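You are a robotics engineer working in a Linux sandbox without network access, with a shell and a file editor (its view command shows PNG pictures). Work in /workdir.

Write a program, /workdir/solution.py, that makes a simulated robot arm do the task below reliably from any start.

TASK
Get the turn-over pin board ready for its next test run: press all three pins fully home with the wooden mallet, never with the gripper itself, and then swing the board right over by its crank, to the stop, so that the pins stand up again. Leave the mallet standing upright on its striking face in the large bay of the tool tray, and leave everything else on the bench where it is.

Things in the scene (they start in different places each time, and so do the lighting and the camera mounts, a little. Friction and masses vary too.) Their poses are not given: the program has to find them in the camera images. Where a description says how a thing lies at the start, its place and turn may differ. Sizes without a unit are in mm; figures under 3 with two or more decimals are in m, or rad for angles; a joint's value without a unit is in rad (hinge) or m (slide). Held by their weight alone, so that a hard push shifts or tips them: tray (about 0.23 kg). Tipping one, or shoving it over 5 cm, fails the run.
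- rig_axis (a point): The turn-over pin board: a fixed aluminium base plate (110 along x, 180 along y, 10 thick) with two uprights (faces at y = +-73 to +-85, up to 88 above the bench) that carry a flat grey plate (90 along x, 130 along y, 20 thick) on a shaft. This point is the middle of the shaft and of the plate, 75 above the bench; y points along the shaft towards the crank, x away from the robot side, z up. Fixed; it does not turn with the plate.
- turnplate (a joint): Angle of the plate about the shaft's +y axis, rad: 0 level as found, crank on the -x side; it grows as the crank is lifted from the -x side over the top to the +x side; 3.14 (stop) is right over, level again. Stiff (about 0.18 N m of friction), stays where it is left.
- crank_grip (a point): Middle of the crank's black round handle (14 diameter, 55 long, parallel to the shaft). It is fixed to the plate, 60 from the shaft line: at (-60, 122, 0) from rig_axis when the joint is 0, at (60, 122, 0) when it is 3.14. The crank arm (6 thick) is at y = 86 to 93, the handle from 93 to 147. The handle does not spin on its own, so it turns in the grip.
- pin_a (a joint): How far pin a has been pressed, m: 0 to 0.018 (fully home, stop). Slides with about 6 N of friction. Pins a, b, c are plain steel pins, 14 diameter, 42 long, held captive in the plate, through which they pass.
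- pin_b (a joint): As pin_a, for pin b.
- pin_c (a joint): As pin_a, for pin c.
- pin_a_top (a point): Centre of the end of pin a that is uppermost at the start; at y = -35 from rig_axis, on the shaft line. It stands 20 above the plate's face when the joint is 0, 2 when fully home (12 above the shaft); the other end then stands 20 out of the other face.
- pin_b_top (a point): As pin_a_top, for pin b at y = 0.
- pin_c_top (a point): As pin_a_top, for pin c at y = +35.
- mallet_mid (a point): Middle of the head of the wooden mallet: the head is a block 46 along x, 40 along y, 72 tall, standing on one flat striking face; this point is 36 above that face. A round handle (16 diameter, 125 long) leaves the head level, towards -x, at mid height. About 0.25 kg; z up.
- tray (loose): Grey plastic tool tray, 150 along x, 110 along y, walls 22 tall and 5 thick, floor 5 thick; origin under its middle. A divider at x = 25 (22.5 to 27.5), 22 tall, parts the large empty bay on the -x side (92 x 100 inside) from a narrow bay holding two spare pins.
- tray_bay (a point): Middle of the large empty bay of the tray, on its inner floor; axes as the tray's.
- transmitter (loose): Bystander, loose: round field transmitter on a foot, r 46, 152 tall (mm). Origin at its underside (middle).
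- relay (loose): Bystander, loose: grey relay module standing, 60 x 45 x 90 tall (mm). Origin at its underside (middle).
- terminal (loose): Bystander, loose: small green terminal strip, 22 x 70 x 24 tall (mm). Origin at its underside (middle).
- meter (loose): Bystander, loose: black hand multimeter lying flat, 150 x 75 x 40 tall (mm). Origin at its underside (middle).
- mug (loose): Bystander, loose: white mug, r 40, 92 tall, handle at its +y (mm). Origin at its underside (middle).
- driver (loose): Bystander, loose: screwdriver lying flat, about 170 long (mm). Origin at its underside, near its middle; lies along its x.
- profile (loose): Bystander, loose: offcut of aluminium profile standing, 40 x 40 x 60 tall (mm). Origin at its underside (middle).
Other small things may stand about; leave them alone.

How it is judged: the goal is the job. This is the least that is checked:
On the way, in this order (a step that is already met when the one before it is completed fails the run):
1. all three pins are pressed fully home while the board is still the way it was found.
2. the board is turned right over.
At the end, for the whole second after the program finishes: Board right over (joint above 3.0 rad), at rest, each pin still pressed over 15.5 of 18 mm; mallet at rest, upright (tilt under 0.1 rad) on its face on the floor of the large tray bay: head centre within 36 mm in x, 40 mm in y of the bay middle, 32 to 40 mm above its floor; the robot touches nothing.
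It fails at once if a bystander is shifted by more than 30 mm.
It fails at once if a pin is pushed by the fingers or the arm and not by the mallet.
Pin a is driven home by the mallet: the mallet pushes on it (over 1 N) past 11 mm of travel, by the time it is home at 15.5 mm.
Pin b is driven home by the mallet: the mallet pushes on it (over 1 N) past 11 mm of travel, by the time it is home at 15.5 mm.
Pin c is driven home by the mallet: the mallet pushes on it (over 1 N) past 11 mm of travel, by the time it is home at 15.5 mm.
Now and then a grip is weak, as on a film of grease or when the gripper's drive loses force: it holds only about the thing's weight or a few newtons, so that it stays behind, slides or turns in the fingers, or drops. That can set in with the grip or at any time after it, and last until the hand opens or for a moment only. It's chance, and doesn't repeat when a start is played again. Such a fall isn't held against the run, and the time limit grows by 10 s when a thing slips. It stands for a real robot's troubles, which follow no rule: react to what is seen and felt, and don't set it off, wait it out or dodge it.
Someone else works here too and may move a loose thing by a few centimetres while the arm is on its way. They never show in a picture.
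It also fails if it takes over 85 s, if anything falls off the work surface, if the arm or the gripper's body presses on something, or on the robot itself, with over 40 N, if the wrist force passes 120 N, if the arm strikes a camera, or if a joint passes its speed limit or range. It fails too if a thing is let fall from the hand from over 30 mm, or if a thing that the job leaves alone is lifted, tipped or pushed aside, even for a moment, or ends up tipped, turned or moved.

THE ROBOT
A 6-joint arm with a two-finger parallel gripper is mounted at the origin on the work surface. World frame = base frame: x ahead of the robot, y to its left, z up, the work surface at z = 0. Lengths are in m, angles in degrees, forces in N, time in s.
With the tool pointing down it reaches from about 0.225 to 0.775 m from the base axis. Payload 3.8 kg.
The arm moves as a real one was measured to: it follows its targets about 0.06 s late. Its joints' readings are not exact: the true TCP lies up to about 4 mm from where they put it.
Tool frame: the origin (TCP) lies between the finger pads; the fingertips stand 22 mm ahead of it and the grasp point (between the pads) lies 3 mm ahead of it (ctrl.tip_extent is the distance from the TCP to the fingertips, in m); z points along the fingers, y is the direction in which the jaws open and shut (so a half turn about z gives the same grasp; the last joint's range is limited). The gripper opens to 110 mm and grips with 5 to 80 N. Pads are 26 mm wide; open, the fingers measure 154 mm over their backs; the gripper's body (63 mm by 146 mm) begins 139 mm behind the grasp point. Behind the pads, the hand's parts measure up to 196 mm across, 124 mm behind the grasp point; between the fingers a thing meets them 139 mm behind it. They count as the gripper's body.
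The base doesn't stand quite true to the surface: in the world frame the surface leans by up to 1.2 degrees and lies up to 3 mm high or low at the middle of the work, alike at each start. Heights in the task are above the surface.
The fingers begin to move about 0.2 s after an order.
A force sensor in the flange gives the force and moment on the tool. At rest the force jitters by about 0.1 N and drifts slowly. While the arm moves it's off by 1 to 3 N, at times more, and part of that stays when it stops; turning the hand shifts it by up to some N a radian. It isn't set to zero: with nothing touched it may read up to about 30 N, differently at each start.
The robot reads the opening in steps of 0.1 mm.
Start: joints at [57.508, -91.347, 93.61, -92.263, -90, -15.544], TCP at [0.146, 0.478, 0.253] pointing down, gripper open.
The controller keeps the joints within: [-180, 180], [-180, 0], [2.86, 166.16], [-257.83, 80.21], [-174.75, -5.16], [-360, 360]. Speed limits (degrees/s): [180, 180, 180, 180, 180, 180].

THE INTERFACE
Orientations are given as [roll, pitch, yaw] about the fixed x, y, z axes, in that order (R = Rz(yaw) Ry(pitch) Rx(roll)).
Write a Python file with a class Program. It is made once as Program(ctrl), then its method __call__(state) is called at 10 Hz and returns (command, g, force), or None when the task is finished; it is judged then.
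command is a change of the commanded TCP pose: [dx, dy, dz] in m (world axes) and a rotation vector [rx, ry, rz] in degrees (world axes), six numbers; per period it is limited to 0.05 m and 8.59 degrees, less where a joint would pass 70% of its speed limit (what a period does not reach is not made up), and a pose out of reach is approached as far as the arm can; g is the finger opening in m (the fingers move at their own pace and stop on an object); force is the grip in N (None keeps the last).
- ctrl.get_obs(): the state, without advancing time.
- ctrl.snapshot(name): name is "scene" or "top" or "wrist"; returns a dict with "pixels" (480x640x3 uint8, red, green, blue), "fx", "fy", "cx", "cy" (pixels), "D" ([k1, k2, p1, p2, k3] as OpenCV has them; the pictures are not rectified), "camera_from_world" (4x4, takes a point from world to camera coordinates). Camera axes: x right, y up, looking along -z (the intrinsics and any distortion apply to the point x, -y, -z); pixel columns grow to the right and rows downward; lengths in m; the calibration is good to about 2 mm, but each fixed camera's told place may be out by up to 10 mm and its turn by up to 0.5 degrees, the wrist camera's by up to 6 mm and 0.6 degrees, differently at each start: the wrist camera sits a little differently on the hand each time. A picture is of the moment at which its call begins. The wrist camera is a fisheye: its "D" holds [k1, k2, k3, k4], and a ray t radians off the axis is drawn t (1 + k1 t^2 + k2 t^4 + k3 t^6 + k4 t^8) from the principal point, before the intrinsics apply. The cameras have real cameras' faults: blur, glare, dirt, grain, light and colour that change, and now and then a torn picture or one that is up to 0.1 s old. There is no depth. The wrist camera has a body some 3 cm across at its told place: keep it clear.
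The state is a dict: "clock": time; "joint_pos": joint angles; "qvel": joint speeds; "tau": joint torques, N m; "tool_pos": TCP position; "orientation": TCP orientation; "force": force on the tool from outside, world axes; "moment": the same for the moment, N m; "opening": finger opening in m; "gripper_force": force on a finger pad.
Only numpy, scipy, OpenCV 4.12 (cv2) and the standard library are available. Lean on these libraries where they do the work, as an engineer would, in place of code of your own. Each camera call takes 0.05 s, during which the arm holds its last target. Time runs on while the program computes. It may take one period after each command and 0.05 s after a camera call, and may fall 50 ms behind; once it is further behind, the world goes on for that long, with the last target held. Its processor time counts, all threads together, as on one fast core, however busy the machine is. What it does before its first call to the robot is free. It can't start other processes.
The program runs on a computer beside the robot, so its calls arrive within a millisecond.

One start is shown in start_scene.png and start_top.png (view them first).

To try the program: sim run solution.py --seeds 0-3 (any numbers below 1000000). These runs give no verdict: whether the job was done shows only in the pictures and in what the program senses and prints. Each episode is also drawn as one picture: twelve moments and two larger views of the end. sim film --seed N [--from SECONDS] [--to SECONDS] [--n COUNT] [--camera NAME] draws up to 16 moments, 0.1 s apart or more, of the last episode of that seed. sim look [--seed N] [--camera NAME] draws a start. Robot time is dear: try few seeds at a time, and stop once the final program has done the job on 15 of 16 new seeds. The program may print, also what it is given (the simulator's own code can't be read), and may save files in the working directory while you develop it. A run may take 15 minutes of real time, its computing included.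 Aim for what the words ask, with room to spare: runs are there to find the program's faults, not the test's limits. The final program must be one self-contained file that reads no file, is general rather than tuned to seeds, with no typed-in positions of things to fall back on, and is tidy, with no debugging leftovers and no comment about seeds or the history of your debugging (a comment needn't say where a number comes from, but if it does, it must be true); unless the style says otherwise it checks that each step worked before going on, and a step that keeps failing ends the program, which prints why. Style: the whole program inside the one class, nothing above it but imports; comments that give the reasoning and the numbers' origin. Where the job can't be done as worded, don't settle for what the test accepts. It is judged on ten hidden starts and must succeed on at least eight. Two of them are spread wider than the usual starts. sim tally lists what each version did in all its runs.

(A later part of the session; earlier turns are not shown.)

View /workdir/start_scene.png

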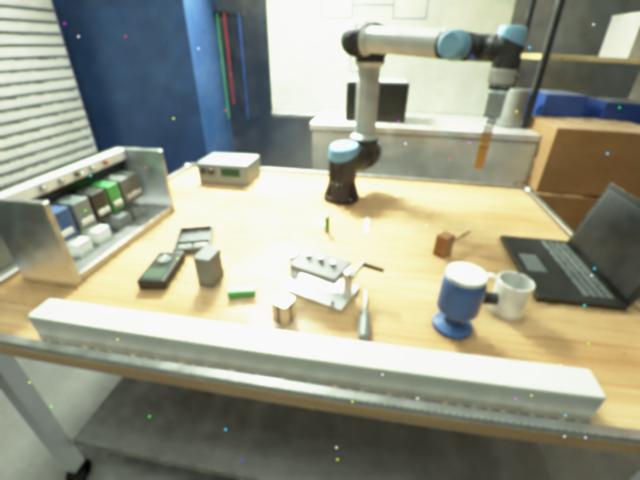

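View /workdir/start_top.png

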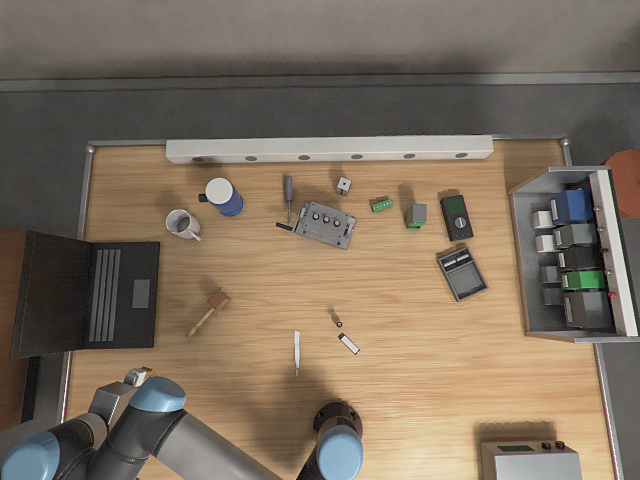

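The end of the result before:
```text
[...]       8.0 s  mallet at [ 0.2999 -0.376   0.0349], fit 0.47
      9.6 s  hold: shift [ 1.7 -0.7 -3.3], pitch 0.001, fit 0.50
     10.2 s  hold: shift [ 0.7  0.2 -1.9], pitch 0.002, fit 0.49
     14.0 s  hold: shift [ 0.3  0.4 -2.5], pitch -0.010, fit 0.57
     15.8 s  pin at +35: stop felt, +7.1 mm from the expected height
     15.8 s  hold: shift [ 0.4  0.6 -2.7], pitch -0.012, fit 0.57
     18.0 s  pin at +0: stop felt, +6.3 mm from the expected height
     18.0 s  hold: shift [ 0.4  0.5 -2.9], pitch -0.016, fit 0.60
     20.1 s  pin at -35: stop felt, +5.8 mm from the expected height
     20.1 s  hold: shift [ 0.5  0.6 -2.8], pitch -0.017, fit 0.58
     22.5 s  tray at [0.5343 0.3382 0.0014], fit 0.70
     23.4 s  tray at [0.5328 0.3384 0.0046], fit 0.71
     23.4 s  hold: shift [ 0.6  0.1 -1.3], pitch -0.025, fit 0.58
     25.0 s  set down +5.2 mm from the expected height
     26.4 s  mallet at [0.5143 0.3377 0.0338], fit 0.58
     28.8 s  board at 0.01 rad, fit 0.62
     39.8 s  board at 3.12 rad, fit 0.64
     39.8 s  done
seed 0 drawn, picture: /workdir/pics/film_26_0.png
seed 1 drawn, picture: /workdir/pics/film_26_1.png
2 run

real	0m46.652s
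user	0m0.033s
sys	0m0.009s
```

View /workdir/pics/film_26_1.png

```bash
cd /workdir; cat > tr.py <<'E'
import pickle,sys,numpy as np
np.set_printoptions(precision=1,suppress=True,linewidth=200)
tr,pics,rig,tray=pickle.load(open(f'data/r{sys.argv[1]}.pk','rb'))
for a,b in zip(sys.argv[2::2],sys.argv[3::2]):
  z=None
  for st,T,op in tr:
    if float(a)<=st['clock']<=float(b):
        if z is None: z=st
        R=rig[:3,:3].T
        print('%.2f'%st['clock'],R@(st['tool_pos']-rig[:3,3])*1e3,R@(T[:3,3]-rig[:3,3])*1e3,'F',R@(st['force']-z['force']),'M',R@(st['moment']-z['moment'])*100,'op %.1f g %.1f'%(st['opening']*1e3,st['gripper_force']))
  print()
E
python3 tr.py 302130 8.8 10.3 14.2 18 23.8 25.6 30.4 38.2
```

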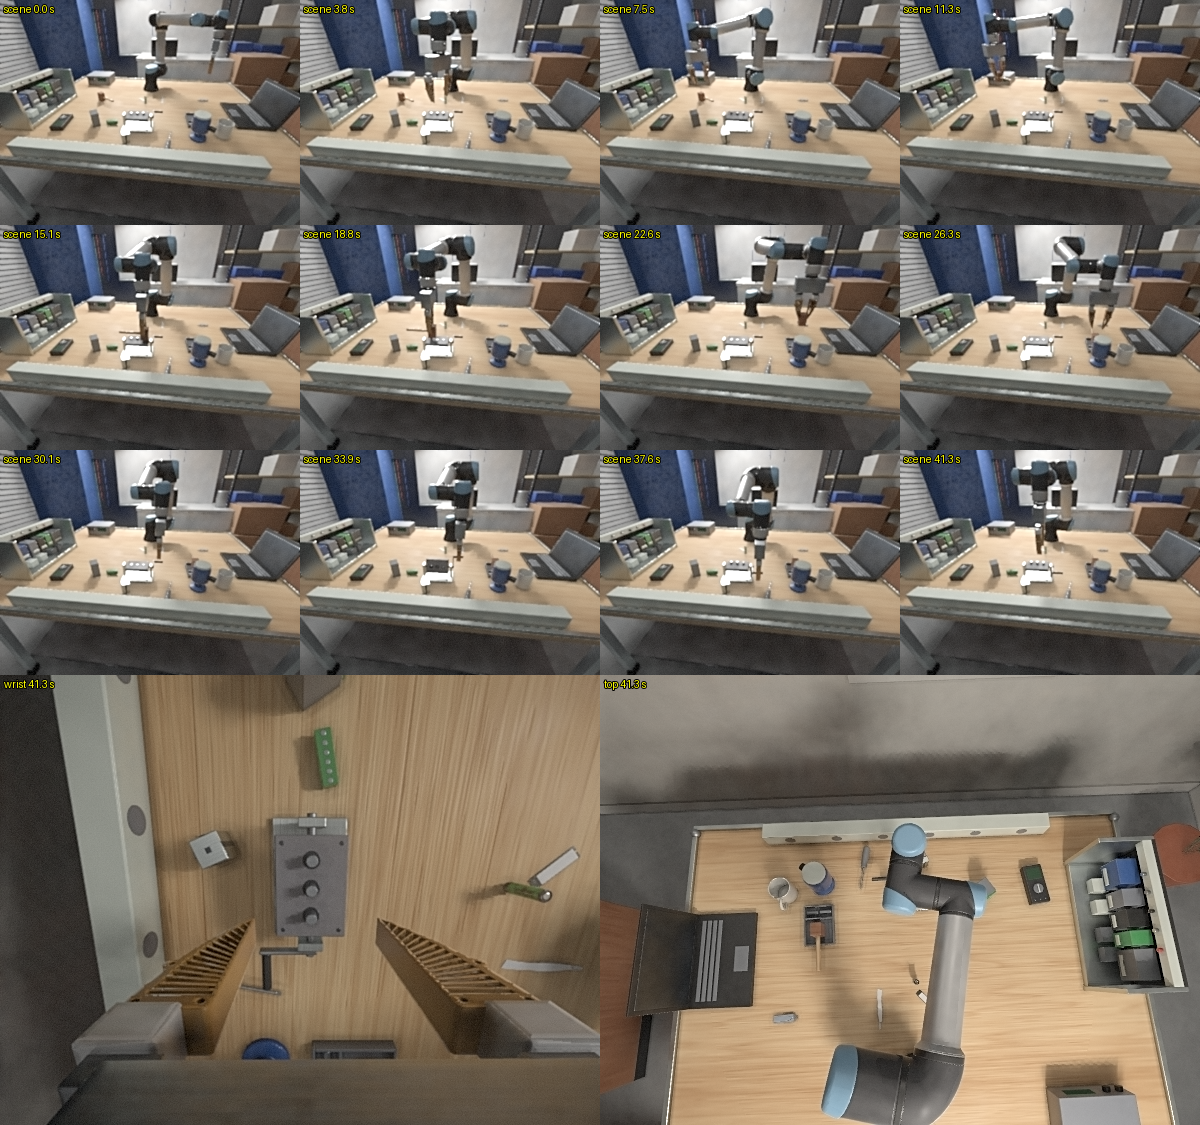

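```text
8.87 [-342.4 -334.   -10.5] [-342.6 -334.1  -22.8] F [0. 0. 0.] M [0. 0. 0.] op 74.9 g 0.0
8.97 [-342.5 -334.1  -18.4] [-342.8 -334.3  -30.7] F [ 0.3  0.  -0.5] M [ 1.2 -0.3 -0.4] op 74.9 g 0.0
9.07 [-342.7 -334.3  -26.3] [-342.8 -334.3  -30.7] F [ 0.7  0.5 -0.4] M [ 0.9 -0.3  0.5] op 74.9 g 0.0
9.17 [-342.9 -334.   -30.8] [-342.8 -334.3  -30.7] F [ 0.3  0.  -0.8] M [2.5 2.2 0.7] op 74.9 g 0.0
9.27 [-342.8 -334.2  -30.8] [-342.8 -334.3  -30.7] F [ 0.9  0.5 -0.1] M [-0.8  0.3  0.9] op 74.9 g 0.0
9.37 [-342.8 -334.3  -30.7] [-342.8 -334.3  -30.7] F [ 0.8  0.3 -0. ] M [ 1.3  0.6 -0. ] op 49.0 g 0.0
9.47 [-342.8 -334.3  -30.6] [-342.8 -334.3  -30.7] F [0.7 0.9 1.1] M [17.7  9.1 -2.4] op 38.1 g 49.9
9.57 [-342.8 -334.3  -30.6] [-342.8 -334.3  -24. ] F [0.6 0.5 1.1] M [18.7  8.8 -1.4] op 38.1 g 49.9
9.82 [-343.  -333.9  -28. ] [-342.9 -334.3  -17.3] F [ 1.   0.5 -4. ] M [ 7.9  2.3 -0.1] op 38.0 g 49.9
9.92 [-342.9 -334.1  -21.3] [-342.9 -334.3  -10.7] F [ 0.2  0.6 -4.5] M [ 2.1 -0.8  0.2] op 38.0 g 49.9
10.02 [-343.  -334.1  -14.6] [-342.9 -334.3  -10.7] F [ 0.7  1.1 -4.8] M [ 4.2 -0.2  1. ] op 38.0 g 49.9
10.12 [-342.9 -334.4  -10.7] [-342.9 -334.3  -10.7] F [ 0.8  0.2 -3.7] M [-1.1 -0.7  0.7] op 38.0 g 49.9
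10.22 [-343.  -334.1  -10.8] [-343.  -334.3   -2.6] F [ 1.2  0.4 -4.4] M [4.5 0.  0.5] op 38.0 g 49.9

14.22 [-0.3 32.  82.7] [-0.1 32.  83. ] F [0. 0. 0.] M [0. 0. 0.] op 38.0 g 49.9
14.32 [-0.3 32.  82.7] [-0.1 32.  83. ] F [-0.3 -0.1  0.2] M [ 1.2 -1.2 -0.5] op 38.0 g 49.9
14.42 [-0.3 32.1 82.7] [-0.1 32.  83. ] F [-0.3  0.1  0.1] M [ 1.  -0.4  1.2] op 38.0 g 49.9
14.52 [-0.3 32.  82.7] [-0.1 32.  80.4] F [-0.2  0.2  0.4] M [ 0.7 -0.3  0.3] op 38.0 g 49.9
14.62 [-0.1 32.  81.6] [-0.1 32.  77.7] F [0.  0.4 0.7] M [ 1.1 -2.2  0.9] op 38.0 g 49.9
14.72 [-0.1 32.  79.2] [-0.1 32.  75.1] F [-1.4  0.1  6.9] M [15.5 41.7  1.2] op 38.0 g 49.9
14.82 [-0.1 32.  76.8] [-0.1 32.  72.5] F [-1.3 -0.1  6.4] M [19.8 42.1  1.9] op 38.0 g 49.9
14.92 [-0.1 32.  74.2] [-0.1 32.  69.9] F [-1.3  0.9  6.6] M [24.8 40.8  2.1] op 38.0 g 49.9
15.02 [-0.  32.1 71.6] [-0.1 32.  67.2] F [-1.2 -0.4  6.8] M [29.8 39.4  1.4] op 38.0 g 49.9
15.12 [-0.1 32.1 68.9] [-0.1 32.  64.6] F [-1.6  0.3  6.7] M [33.5 36.8  1.7] op 38.0 g 49.9
15.22 [-0.  32.1 66.3] [-0.1 32.  62. ] F [-1.4  0.8  6. ] M [39.3 35.5  1. ] op 38.0 g 49.9
15.32 [ 0.2 32.  64.1] [-0.1 32.  69. ] F [-4.4  0.4 21.4] M [ 23.9 154.4   1.2] op 38.0 g 50.0
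15.42 [-0.2 32.  65.4] [-0.1 32.  76. ] F [ 0.2 -0.5 -0.9] M [ 1.2  6.4 -0.4] op 38.0 g 50.0
15.52 [-0.3 32.1 71.7] [-0.1 32.  83. ] F [0.  0.3 0. ] M [ 0.4 -1.8  0.8] op 38.0 g 50.0
15.62 [-0.2 32.1 78.8] [-0.1 32.  83. ] F [-0.5 -0.3 -0.3] M [-1.  -0.5  0.5] op 38.0 g 50.0
15.72 [-0.  32.  82.9] [-0.1 32.  83. ] F [0.2 0.  0.4] M [-0.9 -3.1  1.2] op 38.0 g 50.0
15.82 [-0.2 32.  82.8] [ 0.1 26.2 83. ] F [-0.  -0.1 -0.6] M [ 0.8  0.7 -0.2] op 38.0 g 50.0
16.07 [-0.2 29.6 82.7] [ 0.2 14.5 83. ] F [-0.7  0.3 -0.6] M [11.5 -0.2  0.6] op 38.0 g 50.0
16.17 [-0.1 21.3 82.6] [ 0.1  2.8 83. ] F [-0.3  2.   0.7] M [10.6 -1.  -0.1] op 38.0 g 50.0
16.27 [-0.   9.5 82.6] [-0.1 -3.  83. ] F [ 0.1  1.6 -0.1] M [-1.3 -0.8 -0.5] op 38.0 g 50.0
16.37 [-0.2  0.2 82.6] [-0.1 -3.  83. ] F [-0.3 -0.4  0.2] M [-10.5  -0.1  -0.3] op 38.0 g 50.0
16.47 [-0.3 -3.2 82.6] [-0.1 -3.  83. ] F [ 0.1 -0.2  0.3] M [-8.4  0.8 -0.5] op 38.0 g 50.0
16.57 [-0.3 -3.  82.6] [-0.1 -3.  80.4] F [-0.3  0.2  0.3] M [ 2.3 -1.6 -0.1] op 38.0 g 50.0
16.67 [-0.2 -3.  81.6] [-0.1 -3.  77.7] F [-0.1 -0.2  0.8] M [ 1.5 -2.4  0.7] op 38.0 g 50.0
16.77 [-0.3 -2.9 78.9] [-0.1 -3.  75.1] F [-0.2 -0.3  0.7] M [ 1.5 -0.3  0.3] op 38.0 g 50.0
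16.87 [-0.2 -2.9 76.3] [-0.1 -3.  72.5] F [-1.4  0.1  6.1] M [14.  52.5  0.8] op 38.0 g 50.0
16.97 [-0.1 -3.  74.1] [-0.1 -3.  69.9] F [-1.4 -0.1  7.3] M [20.7 39.9  1.3] op 38.0 g 50.0
17.07 [-0.  -2.9 71.5] [-0.1 -3.  67.2] F [-1.6  0.4  6.3] M [27.7 38.1  1.2] op 38.0 g 50.0
17.17 [-0.1 -2.9 68.9] [-0.1 -3.  64.6] F [-1.   0.8  6.7] M [35.2 36.6  1. ] op 38.0 g 50.0
17.27 [-0.  -2.9 66.3] [-0.1 -3.  62. ] F [-1.1  0.5  6.3] M [41.1 35.1  1. ] op 38.0 g 50.0
17.37 [ 0.  -3.  63.8] [-0.1 -3.  61.2] F [-2.8 -2.  14.2] M [-15.3 108.6   5.6] op 38.0 g 50.0
17.47 [ 0.5 -3.3 63.3] [-0.1 -3.  68.5] F [-4.8 -0.  25.9] M [ 32.2 176.4   5.1] op 37.8 g 50.0
17.57 [-0.1 -3.  64.9] [-0.1 -3.  75.7] F [-0.5  0.2 -1.5] M [4.4 9.5 1.5] op 38.0 g 50.0
17.67 [-0.3 -2.9 71.4] [-0.1 -3.  83. ] F [-0.2 -0.3 -0.2] M [-0.4 -2.5 -0.1] op 38.0 g 50.0
17.77 [-0.3 -2.9 78.6] [-0.1 -3.  83. ] F [-0.7  0.  -0.1] M [ 0.3 -0.2 -0.5] op 38.0 g 50.0
17.87 [ 0. -3. 83.] [-0.1 -3.  83. ] F [0.7 0.1 1. ] M [-0.4 -3.6 -1.6] op 38.0 g 50.0
17.97 [-0.2 -2.9 82.7] [ 0.1 -8.8 83. ] F [0.3 0.2 0. ] M [0.8 1.  0.5] op 38.0 g 50.0

23.82 [-80.7 359.8  37.3] [-93.8 360.1  26.1] F [0. 0. 0.] M [0. 0. 0.] op 38.0 g 50.0
23.92 [-88.  359.9  30.9] [-104.1  360.1   17.1] F [-0.5  0.2 -0.3] M [0.3 1.6 1.7] op 38.0 g 50.0
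24.02 [-98.5 360.   21.8] [-109.2  360.    12.7] F [-0.4  2.1 -1.5] M [-0.5 13.2  0.2] op 38.0 g 50.0
24.12 [-106.8  360.    14.7] [-109.2  360.    12.7] F [-1.1  1.1 -1.4] M [-1.1 22.8  1.2] op 38.0 g 50.0
24.22 [-109.7  360.    12.2] [-109.2  360.    12.7] F [-1.2  1.6 -0.9] M [-1.1 22.2  0.5] op 38.0 g 50.0
24.32 [-109.5  360.    12.4] [-109.2  360.     8.7] F [-0.7  0.8 -0.7] M [-0.4 11.2  0.9] op 38.0 g 50.0
24.42 [-109.3  360.    10.8] [-109.2  360.     4.7] F [-0.7  1.2 -0.4] M [-0.  10.   0.5] op 38.0 g 50.0
24.52 [-109.4  360.     6.6] [-109.1  360.     0.7] F [-0.1  1.4 -1.4] M [ 0.5 11.7  2. ] op 38.0 g 50.0
24.62 [-109.4  360.     2.6] [-109.1  360.    -3.3] F [-0.9  1.2 -1.2] M [-0.8 12.3  0.4] op 38.0 g 50.0
24.72 [-109.3  360.    -1.4] [-109.1  360.    -7.3] F [-0.8  1.7 -0.7] M [-1.5 11.5 -0.1] op 38.0 g 50.0
24.82 [-109.3  360.    -5.4] [-109.   360.   -11.3] F [-0.9  1.3 -0.9] M [-1.3 11.7 -1.4] op 38.0 g 50.0
24.92 [-109.3  360.    -9.4] [-109.   360.   -12.5] F [-0.9  1.3 -0.8] M [-0.7 12.2 -0.2] op 38.0 g 50.0
25.02 [-109.3  359.9  -12.1] [-109.   360.   -12.5] F [-2.6 -0.2  9. ] M [-15.6  72.9   2.8] op 38.0 g 50.0
25.12 [-108.9  360.1  -12.1] [-109.   360.   -12.5] F [-3.5 -0.4  9.6] M [-26.2  94.2   3.3] op 38.0 g 50.0
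25.22 [-108.9  360.1  -12.1] [-109.   360.   -12.5] F [-3.1  0.1  8.5] M [-23.5  88.6   4. ] op 38.0 g 50.0
25.32 [-109.   360.1  -12.4] [-109.   360.   -12.5] F [-0.5  1.   2.4] M [-2.8 13.5 -0.3] op 55.4 g 0.0
25.42 [-109.   360.   -12.5] [-109.   360.   -12.5] F [-1.1  1.1  2.3] M [-2.6 12.6 -0.5] op 59.5 g 0.0
25.52 [-109.   360.   -12.5] [-109.1  360.    -5.8] F [-0.9  1.1  2.3] M [-2.3 13.4  0.7] op 59.9 g 0.0

30.49 [-59.8 122.   37.8] [-60.  122.   27.3] F [0. 0. 0.] M [0. 0. 0.] op 50.1 g 0.0
30.59 [-60.  122.   31.1] [-60.  122.   20.6] F [-0.3 -0.7  0.4] M [-0.4  3.9  0.4] op 50.1 g 0.0
30.69 [-60.  122.   24.3] [-60.  122.   13.9] F [-1.3 -0.1  0.7] M [-0.5  2.9 -0.4] op 50.1 g 0.0
30.79 [-60.  122.   17.7] [-60.  122.    7.3] F [-1.5 -1.1  1.4] M [-1.3  2.7  0.8] op 50.1 g 0.0
30.89 [-60. 122.  11.] [-60.  122.    0.6] F [-1.2 -0.4  1.3] M [-1.3  2.2  0.5] op 50.1 g 0.0
30.99 [-60.  122.    4.3] [-60.  122.    0.6] F [-0.3 -1.4  0.2] M [-1.   1.9  0.5] op 50.1 g 0.0
31.09 [-60.2 122.    0.4] [-60.  122.    0.6] F [-0.8 -0.2 -0.3] M [-2.1  4.3 -0.2] op 50.1 g 0.0
31.19 [-60.  122.    0.5] [-60.  122.    0.6] F [-0.8 -0.4 -0. ] M [0.3 2.2 0.3] op 50.1 g 0.0
31.29 [-60.  122.    0.6] [-60.  122.    0.6] F [-1.1 -0.5  0.3] M [-1.1  2.1  0.8] op 50.1 g 0.0
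31.39 [-60.  122.    0.6] [-60.  122.    0.6] F [-1.1 -0.3  0.1] M [-0.8  2.8  0.4] op 50.1 g 0.0
31.49 [-60.  122.    0.6] [-60.  122.    0.6] F [-1.4 -0.4  0. ] M [-1.4  3.2  0.9] op 24.0 g 0.0
31.59 [-58.5 121.9   1.3] [-60.  122.    0.6] F [12.9  0.3 -2.6] M [  14.  -437.3   -3.4] op 11.5 g 15.0
31.69 [-58.4 121.9   1.4] [-59.6 122.    0.6] F [12.3  0.2 -2.5] M [  12.8 -432.3   -2.8] op 11.5 g 15.0
31.79 [-58.4 121.9   1.3] [-59.3 122.    0.6] F [10.2  0.  -0.9] M [  15.7 -358.9   -4. ] op 11.5 g 15.0
31.89 [-58.3 122.    1.3] [-59.1 122.    0.6] F [6.9 0.4 1.2] M [  21.7 -256.7   -2.2] op 11.5 g 15.0
31.99 [-58.2 122.    1.2] [-58.8 122.    5.1] F [4.6 0.4 2.4] M [  24.7 -190.3   -1.2] op 11.5 g 15.0
32.09 [-58.2 122.    2.8] [-58.  122.    9.5] F [ 7.5  0.1 -5.8] M [   6.7 -270.8   -2.4] op 11.5 g 15.0
32.19 [-57.9 121.9   7. ] [-57.  122.   13.9] F [ 6.1 -0.7 -6.5] M [ -10.9 -215.8   -3.4] op 11.5 g 15.0
32.29 [-57.3 121.9  11.3] [-55.7 122.   18.2] F [ 4.6 -1.3 -6.8] M [ -25.2 -154.4   -2.6] op 11.5 g 15.0
32.39 [-56.4 121.8  15.5] [-54.2 122.   22.4] F [ 2.3 -1.4 -7.2] M [-42.6 -75.4  -2. ] op 11.5 g 15.0
32.49 [-55.3 121.8  19.6] [-52.4 122.   26.5] F [-1.4 -1.7 -6.3] M [-62.   11.8  -1.4] op 11.5 g 15.0
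32.59 [-54.  121.7  23.6] [-50.3 122.   30.4] F [-4.6 -3.  -5.8] M [-79.8 122.3  -1.3] op 11.5 g 15.0
32.69 [-52.4 121.6  27.5] [-48.  122.   34.2] F [-9.1 -3.7 -3. ] M [-99.  258.5   0.2] op 11.5 g 15.0
32.79 [-50.6 121.6  31.3] [-45.4 122.   37.8] F [-13.8  -3.6   0. ] M [-117.6  405.7    0.8] op 11.5 g 15.0
32.89 [-48.5 121.6  35. ] [-42.6 122.   41.1] F [-18.   -3.9   4.1] M [-129.7  558.3    2.7] op 11.6 g 15.0
32.99 [-46.2 121.6  38.5] [-39.6 122.   44.3] F [-23.6  -4.2   8.5] M [-138.7  700.7    3. ] op 11.8 g 15.0
33.09 [-43.4 121.6  42. ] [-36.3 122.   47.2] F [-26.8  -5.3  12.2] M [-133.8  808.3    3.2] op 11.9 g 15.0
33.19 [-40.3 121.6  45.3] [-32.7 122.   49.8] F [-29.3  -4.6  17.7] M [-134.3  909.4    4.2] op 12.2 g 15.0
33.29 [-36.4 121.6  48.5] [-29.  122.   52.2] F [-22.8  -3.9  17. ] M [-105.6  711.1   -1. ] op 11.8 g 15.0
33.39 [-32.3 121.6  51.3] [-25.  122.   54.2] F [-19.4  -4.1  14.7] M [-110.7  584.3   -2. ] op 11.6 g 15.0
33.49 [-28.1 121.5  53.6] [-20.9 122.   56. ] F [-16.5  -3.7  13.8] M [-118.2  475.1   -2. ] op 11.5 g 15.0
33.59 [-23.9 121.5  55.5] [-16.7 122.   57.4] F [-13.9  -3.9  11.6] M [-127.9  388.5   -5. ] op 11.5 g 15.0
33.69 [-19.6 121.4  57.1] [-12.4 122.   58.6] F [-10.9  -3.9  10.1] M [-138.2  324.7   -4.1] op 11.5 g 15.0
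33.79 [-15.2 121.3  58.4] [ -8.  122.   59.4] F [-9.3 -5.   7.6] M [-147.1  278.5   -4.5] op 11.5 g 15.0
33.89 [-10.9 121.3  59.2] [ -3.5 122.   59.9] F [-8.8 -5.7  6. ] M [-157.5  245.7   -4. ] op 11.5 g 15.0
33.99 [ -6.4 121.3  59.8] [  0.9 122.   60. ] F [-7.5 -6.6  4.9] M [-165.5  226.9   -6. ] op 11.5 g 15.0
34.09 [ -2.  121.2  60. ] [  5.4 122.   59.8] F [-8.1 -5.8  4. ] M [-164.7  215.5   -5.7] op 11.5 g 15.0
34.19 [  2.5 121.3  60. ] [  9.8 122.   59.3] F [-7.8 -5.8  3.3] M [-160.6  206.5   -4.7] op 11.5 g 15.0
34.29 [  7.  121.3  59.7] [ 14.2 122.   58.4] F [-7.5 -5.8  3.7] M [-156.8  199.8   -5.3] op 11.5 g 15.0
34.39 [ 11.4 121.3  59. ] [ 18.6 122.   57.3] F [-7.5 -5.3  3.2] M [-149.4  189.1   -3.5] op 11.5 g 15.0
34.49 [ 15.8 121.3  58. ] [ 22.8 122.   55.8] F [-7.3 -4.8  2.9] M [-147.3  194.1   -3.6] op 11.5 g 15.0
34.59 [ 20.1 121.3  56.6] [ 26.9 122.   54. ] F [-7.  -5.1  3.1] M [-137.9  189.8   -2.9] op 11.5 g 15.0
34.69 [ 24.2 121.3  55. ] [ 30.8 122.   51.9] F [-6.8 -4.8  3.4] M [-130.8  179.3   -3.4] op 11.5 g 15.0
34.79 [ 28.2 121.4  53. ] [ 34.6 122.   49.5] F [-6.9 -4.7  3. ] M [-123.6  184.4   -5.4] op 11.5 g 15.0
34.89 [ 32.1 121.4  50.8] [ 38.1 122.   46.8] F [-6.  -4.9  2.8] M [-116.2  173.7   -3.5] op 11.5 g 15.0
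34.99 [ 35.8 121.5  48.3] [ 41.5 122.   43.9] F [-6.3 -4.7  3.6] M [-108.6  172.6   -4. ] op 11.5 g 15.0
35.09 [ 39.2 121.5  45.5] [ 44.6 122.   40.7] F [-6.4 -3.9  3.2] M [-102.5  183.6   -4.5] op 11.5 g 15.0
35.19 [ 42.5 121.5  42.5] [ 47.5 122.   37.3] F [-6.5 -3.7  3.1] M [-95.6 177.5  -2.8] op 11.5 g 15.0
35.29 [ 45.5 121.5  39.2] [ 50.1 122.   33.7] F [-6.5 -3.4  2.7] M [-92.1 180.8  -3.7] op 11.5 g 15.0
35.39 [ 48.3 121.6  35.7] [ 52.4 122.   29.9] F [-6.2 -2.5  3. ] M [-82.9 178.5  -1.9] op 11.5 g 15.0
35.49 [ 50.7 121.6  32.1] [ 54.4 122.   26. ] F [-6.2 -3.3  4.2] M [-76.  171.4  -3.5] op 11.5 g 15.0
35.59 [ 53.  121.6  28.3] [ 56.2 122.   21.9] F [-6.  -2.7  4. ] M [-70.9 156.1  -2.8] op 11.5 g 15.0
35.69 [ 55.  121.7  24.3] [ 57.6 122.   17.6] F [-4.6 -2.5  5.3] M [-63.2 131.1  -3.4] op 11.5 g 15.0
35.79 [ 56.7 121.7  20.3] [ 58.7 122.   13.3] F [-3.9 -2.3  5.5] M [-53.4 100.7  -3.1] op 11.5 g 15.0
35.89 [ 58.2 121.7  16.1] [ 59.6 122.    8.9] F [-3.1 -1.7  5.8] M [-42.8  59.9  -2.9] op 11.5 g 15.0
35.99 [ 59.4 121.8  11.9] [ 60.1 122.    4.5] F [-1.4 -1.7  6.5] M [-30.1   9.3  -4. ] op 11.5 g 15.0
36.09 [ 60.3 121.9   7.6] [ 60.2 122.    0. ] F [ 0.9 -0.9  5.2] M [-17.1 -58.8  -1.8] op 11.5 g 15.0
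36.19 [ 61.  121.9   3.4] [ 60.3 122.   -1. ] F [ 3.4 -0.3  6.3] M [  -0.2 -147.4   -3. ] op 11.5 g 15.0
36.29 [ 61.3 121.9   0.5] [ 60.5 122.   -2. ] F [6.1 0.5 5.8] M [   8.1 -209.5   -2.7] op 11.5 g 15.0
36.39 [ 61.5 121.9  -0.4] [ 60.6 122.   -3. ] F [ 5.6 -0.6  5.8] M [   8.3 -186.9   -3.5] op 11.5 g 15.0
36.49 [ 61.5 122.   -1.4] [ 60.7 122.   -4. ] F [ 5.1 -0.1  5.6] M [  10.6 -176.9   -2.9] op 11.5 g 15.0
36.59 [ 61.7 121.9  -2.4] [ 60.8 122.   -5. ] F [ 4.4 -0.2  4.8] M [  12.3 -168.4   -2.3] op 11.5 g 15.0
36.69 [ 61.8 121.9  -3.4] [ 60.9 122.   -6. ] F [ 4.7 -0.5  5.6] M [  13.7 -163.7   -1.5] op 11.5 g 15.0
36.79 [ 61.8 121.9  -4.5] [ 61. 122.  -7.] F [ 4.2 -0.2  4.7] M [  16.1 -153.3   -2.2] op 11.5 g 15.0
36.89 [ 61.8 122.   -5.5] [ 61. 122.  -8.] F [ 3.6 -0.1  5. ] M [  17.4 -144.5   -2.6] op 11.5 g 15.0
36.99 [ 61.9 122.   -6.5] [ 61.1 122.   -9. ] F [3.7 0.  5.3] M [  19.3 -137.1   -2. ] op 11.5 g 15.0
37.09 [ 61.9 122.   -7.6] [ 61.1 122.  -10. ] F [ 3.5 -0.3  5.6] M [  22.9 -126.5   -2.4] op 11.5 g 15.0
37.19 [ 62.  122.   -8.1] [ 61.1 122.  -11. ] F [-1.1 -0.1 13.5] M [ 7.4  9.6 -3.7] op 11.5 g 15.0
37.29 [ 62.1 121.9  -8.7] [ 61.1 122.  -11. ] F [-3.6 -0.4 17.5] M [ 1.7 82.2 -4.8] op 11.5 g 15.0
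37.39 [ 62.1 121.9  -9.1] [ 61.1 122.  -11. ] F [-4.3 -0.2 18.6] M [  0.7 104.6  -3.1] op 11.5 g 15.0
37.49 [ 62.1 121.9  -9.1] [ 61.1 122.  -11. ] F [-4.  -0.5 18.1] M [ 0.4 98.6 -2.9] op 11.5 g 15.0
37.59 [ 61.2 122.  -10.6] [ 61.1 122.  -11. ] F [-0.9  0.2  0.2] M [-0.8  5.   0.8] op 37.0 g 0.0
37.69 [ 61.1 122.  -11. ] [ 61.1 122.  -11. ] F [-0.6 -0.7  0.2] M [-1.4  3.7 -0.3] op 48.4 g 0.0
37.79 [ 61.2 122.  -11. ] [ 61.1 122.  -11. ] F [-0.7 -0.6  0.2] M [-1.   2.3  1. ] op 49.8 g 0.0
37.89 [ 61.2 122.  -10.9] [ 61.1 122.   -3. ] F [-1.  -0.5  0.3] M [-0.5  3.5  1.2] op 49.9 g 0.0
37.99 [ 60.8 122.   -7.9] [ 61. 122.  13.] F [-1.1 -0.2 -1.7] M [-1.8  4.7  0.1] op 50.1 g 0.0
38.09 [ 60.7 122.    3.6] [ 60.8 122.   37.1] F [-2.  -0.4 -1.7] M [-2.6  3.1  0.3] op 50.1 g 0.0
38.19 [ 60.7 121.9  23.2] [ 60.6 121.9  61.1] F [ 0.  -0.1 -3.2] M [-2.5  2.3  0.5] op 50.1 g 0.0
```

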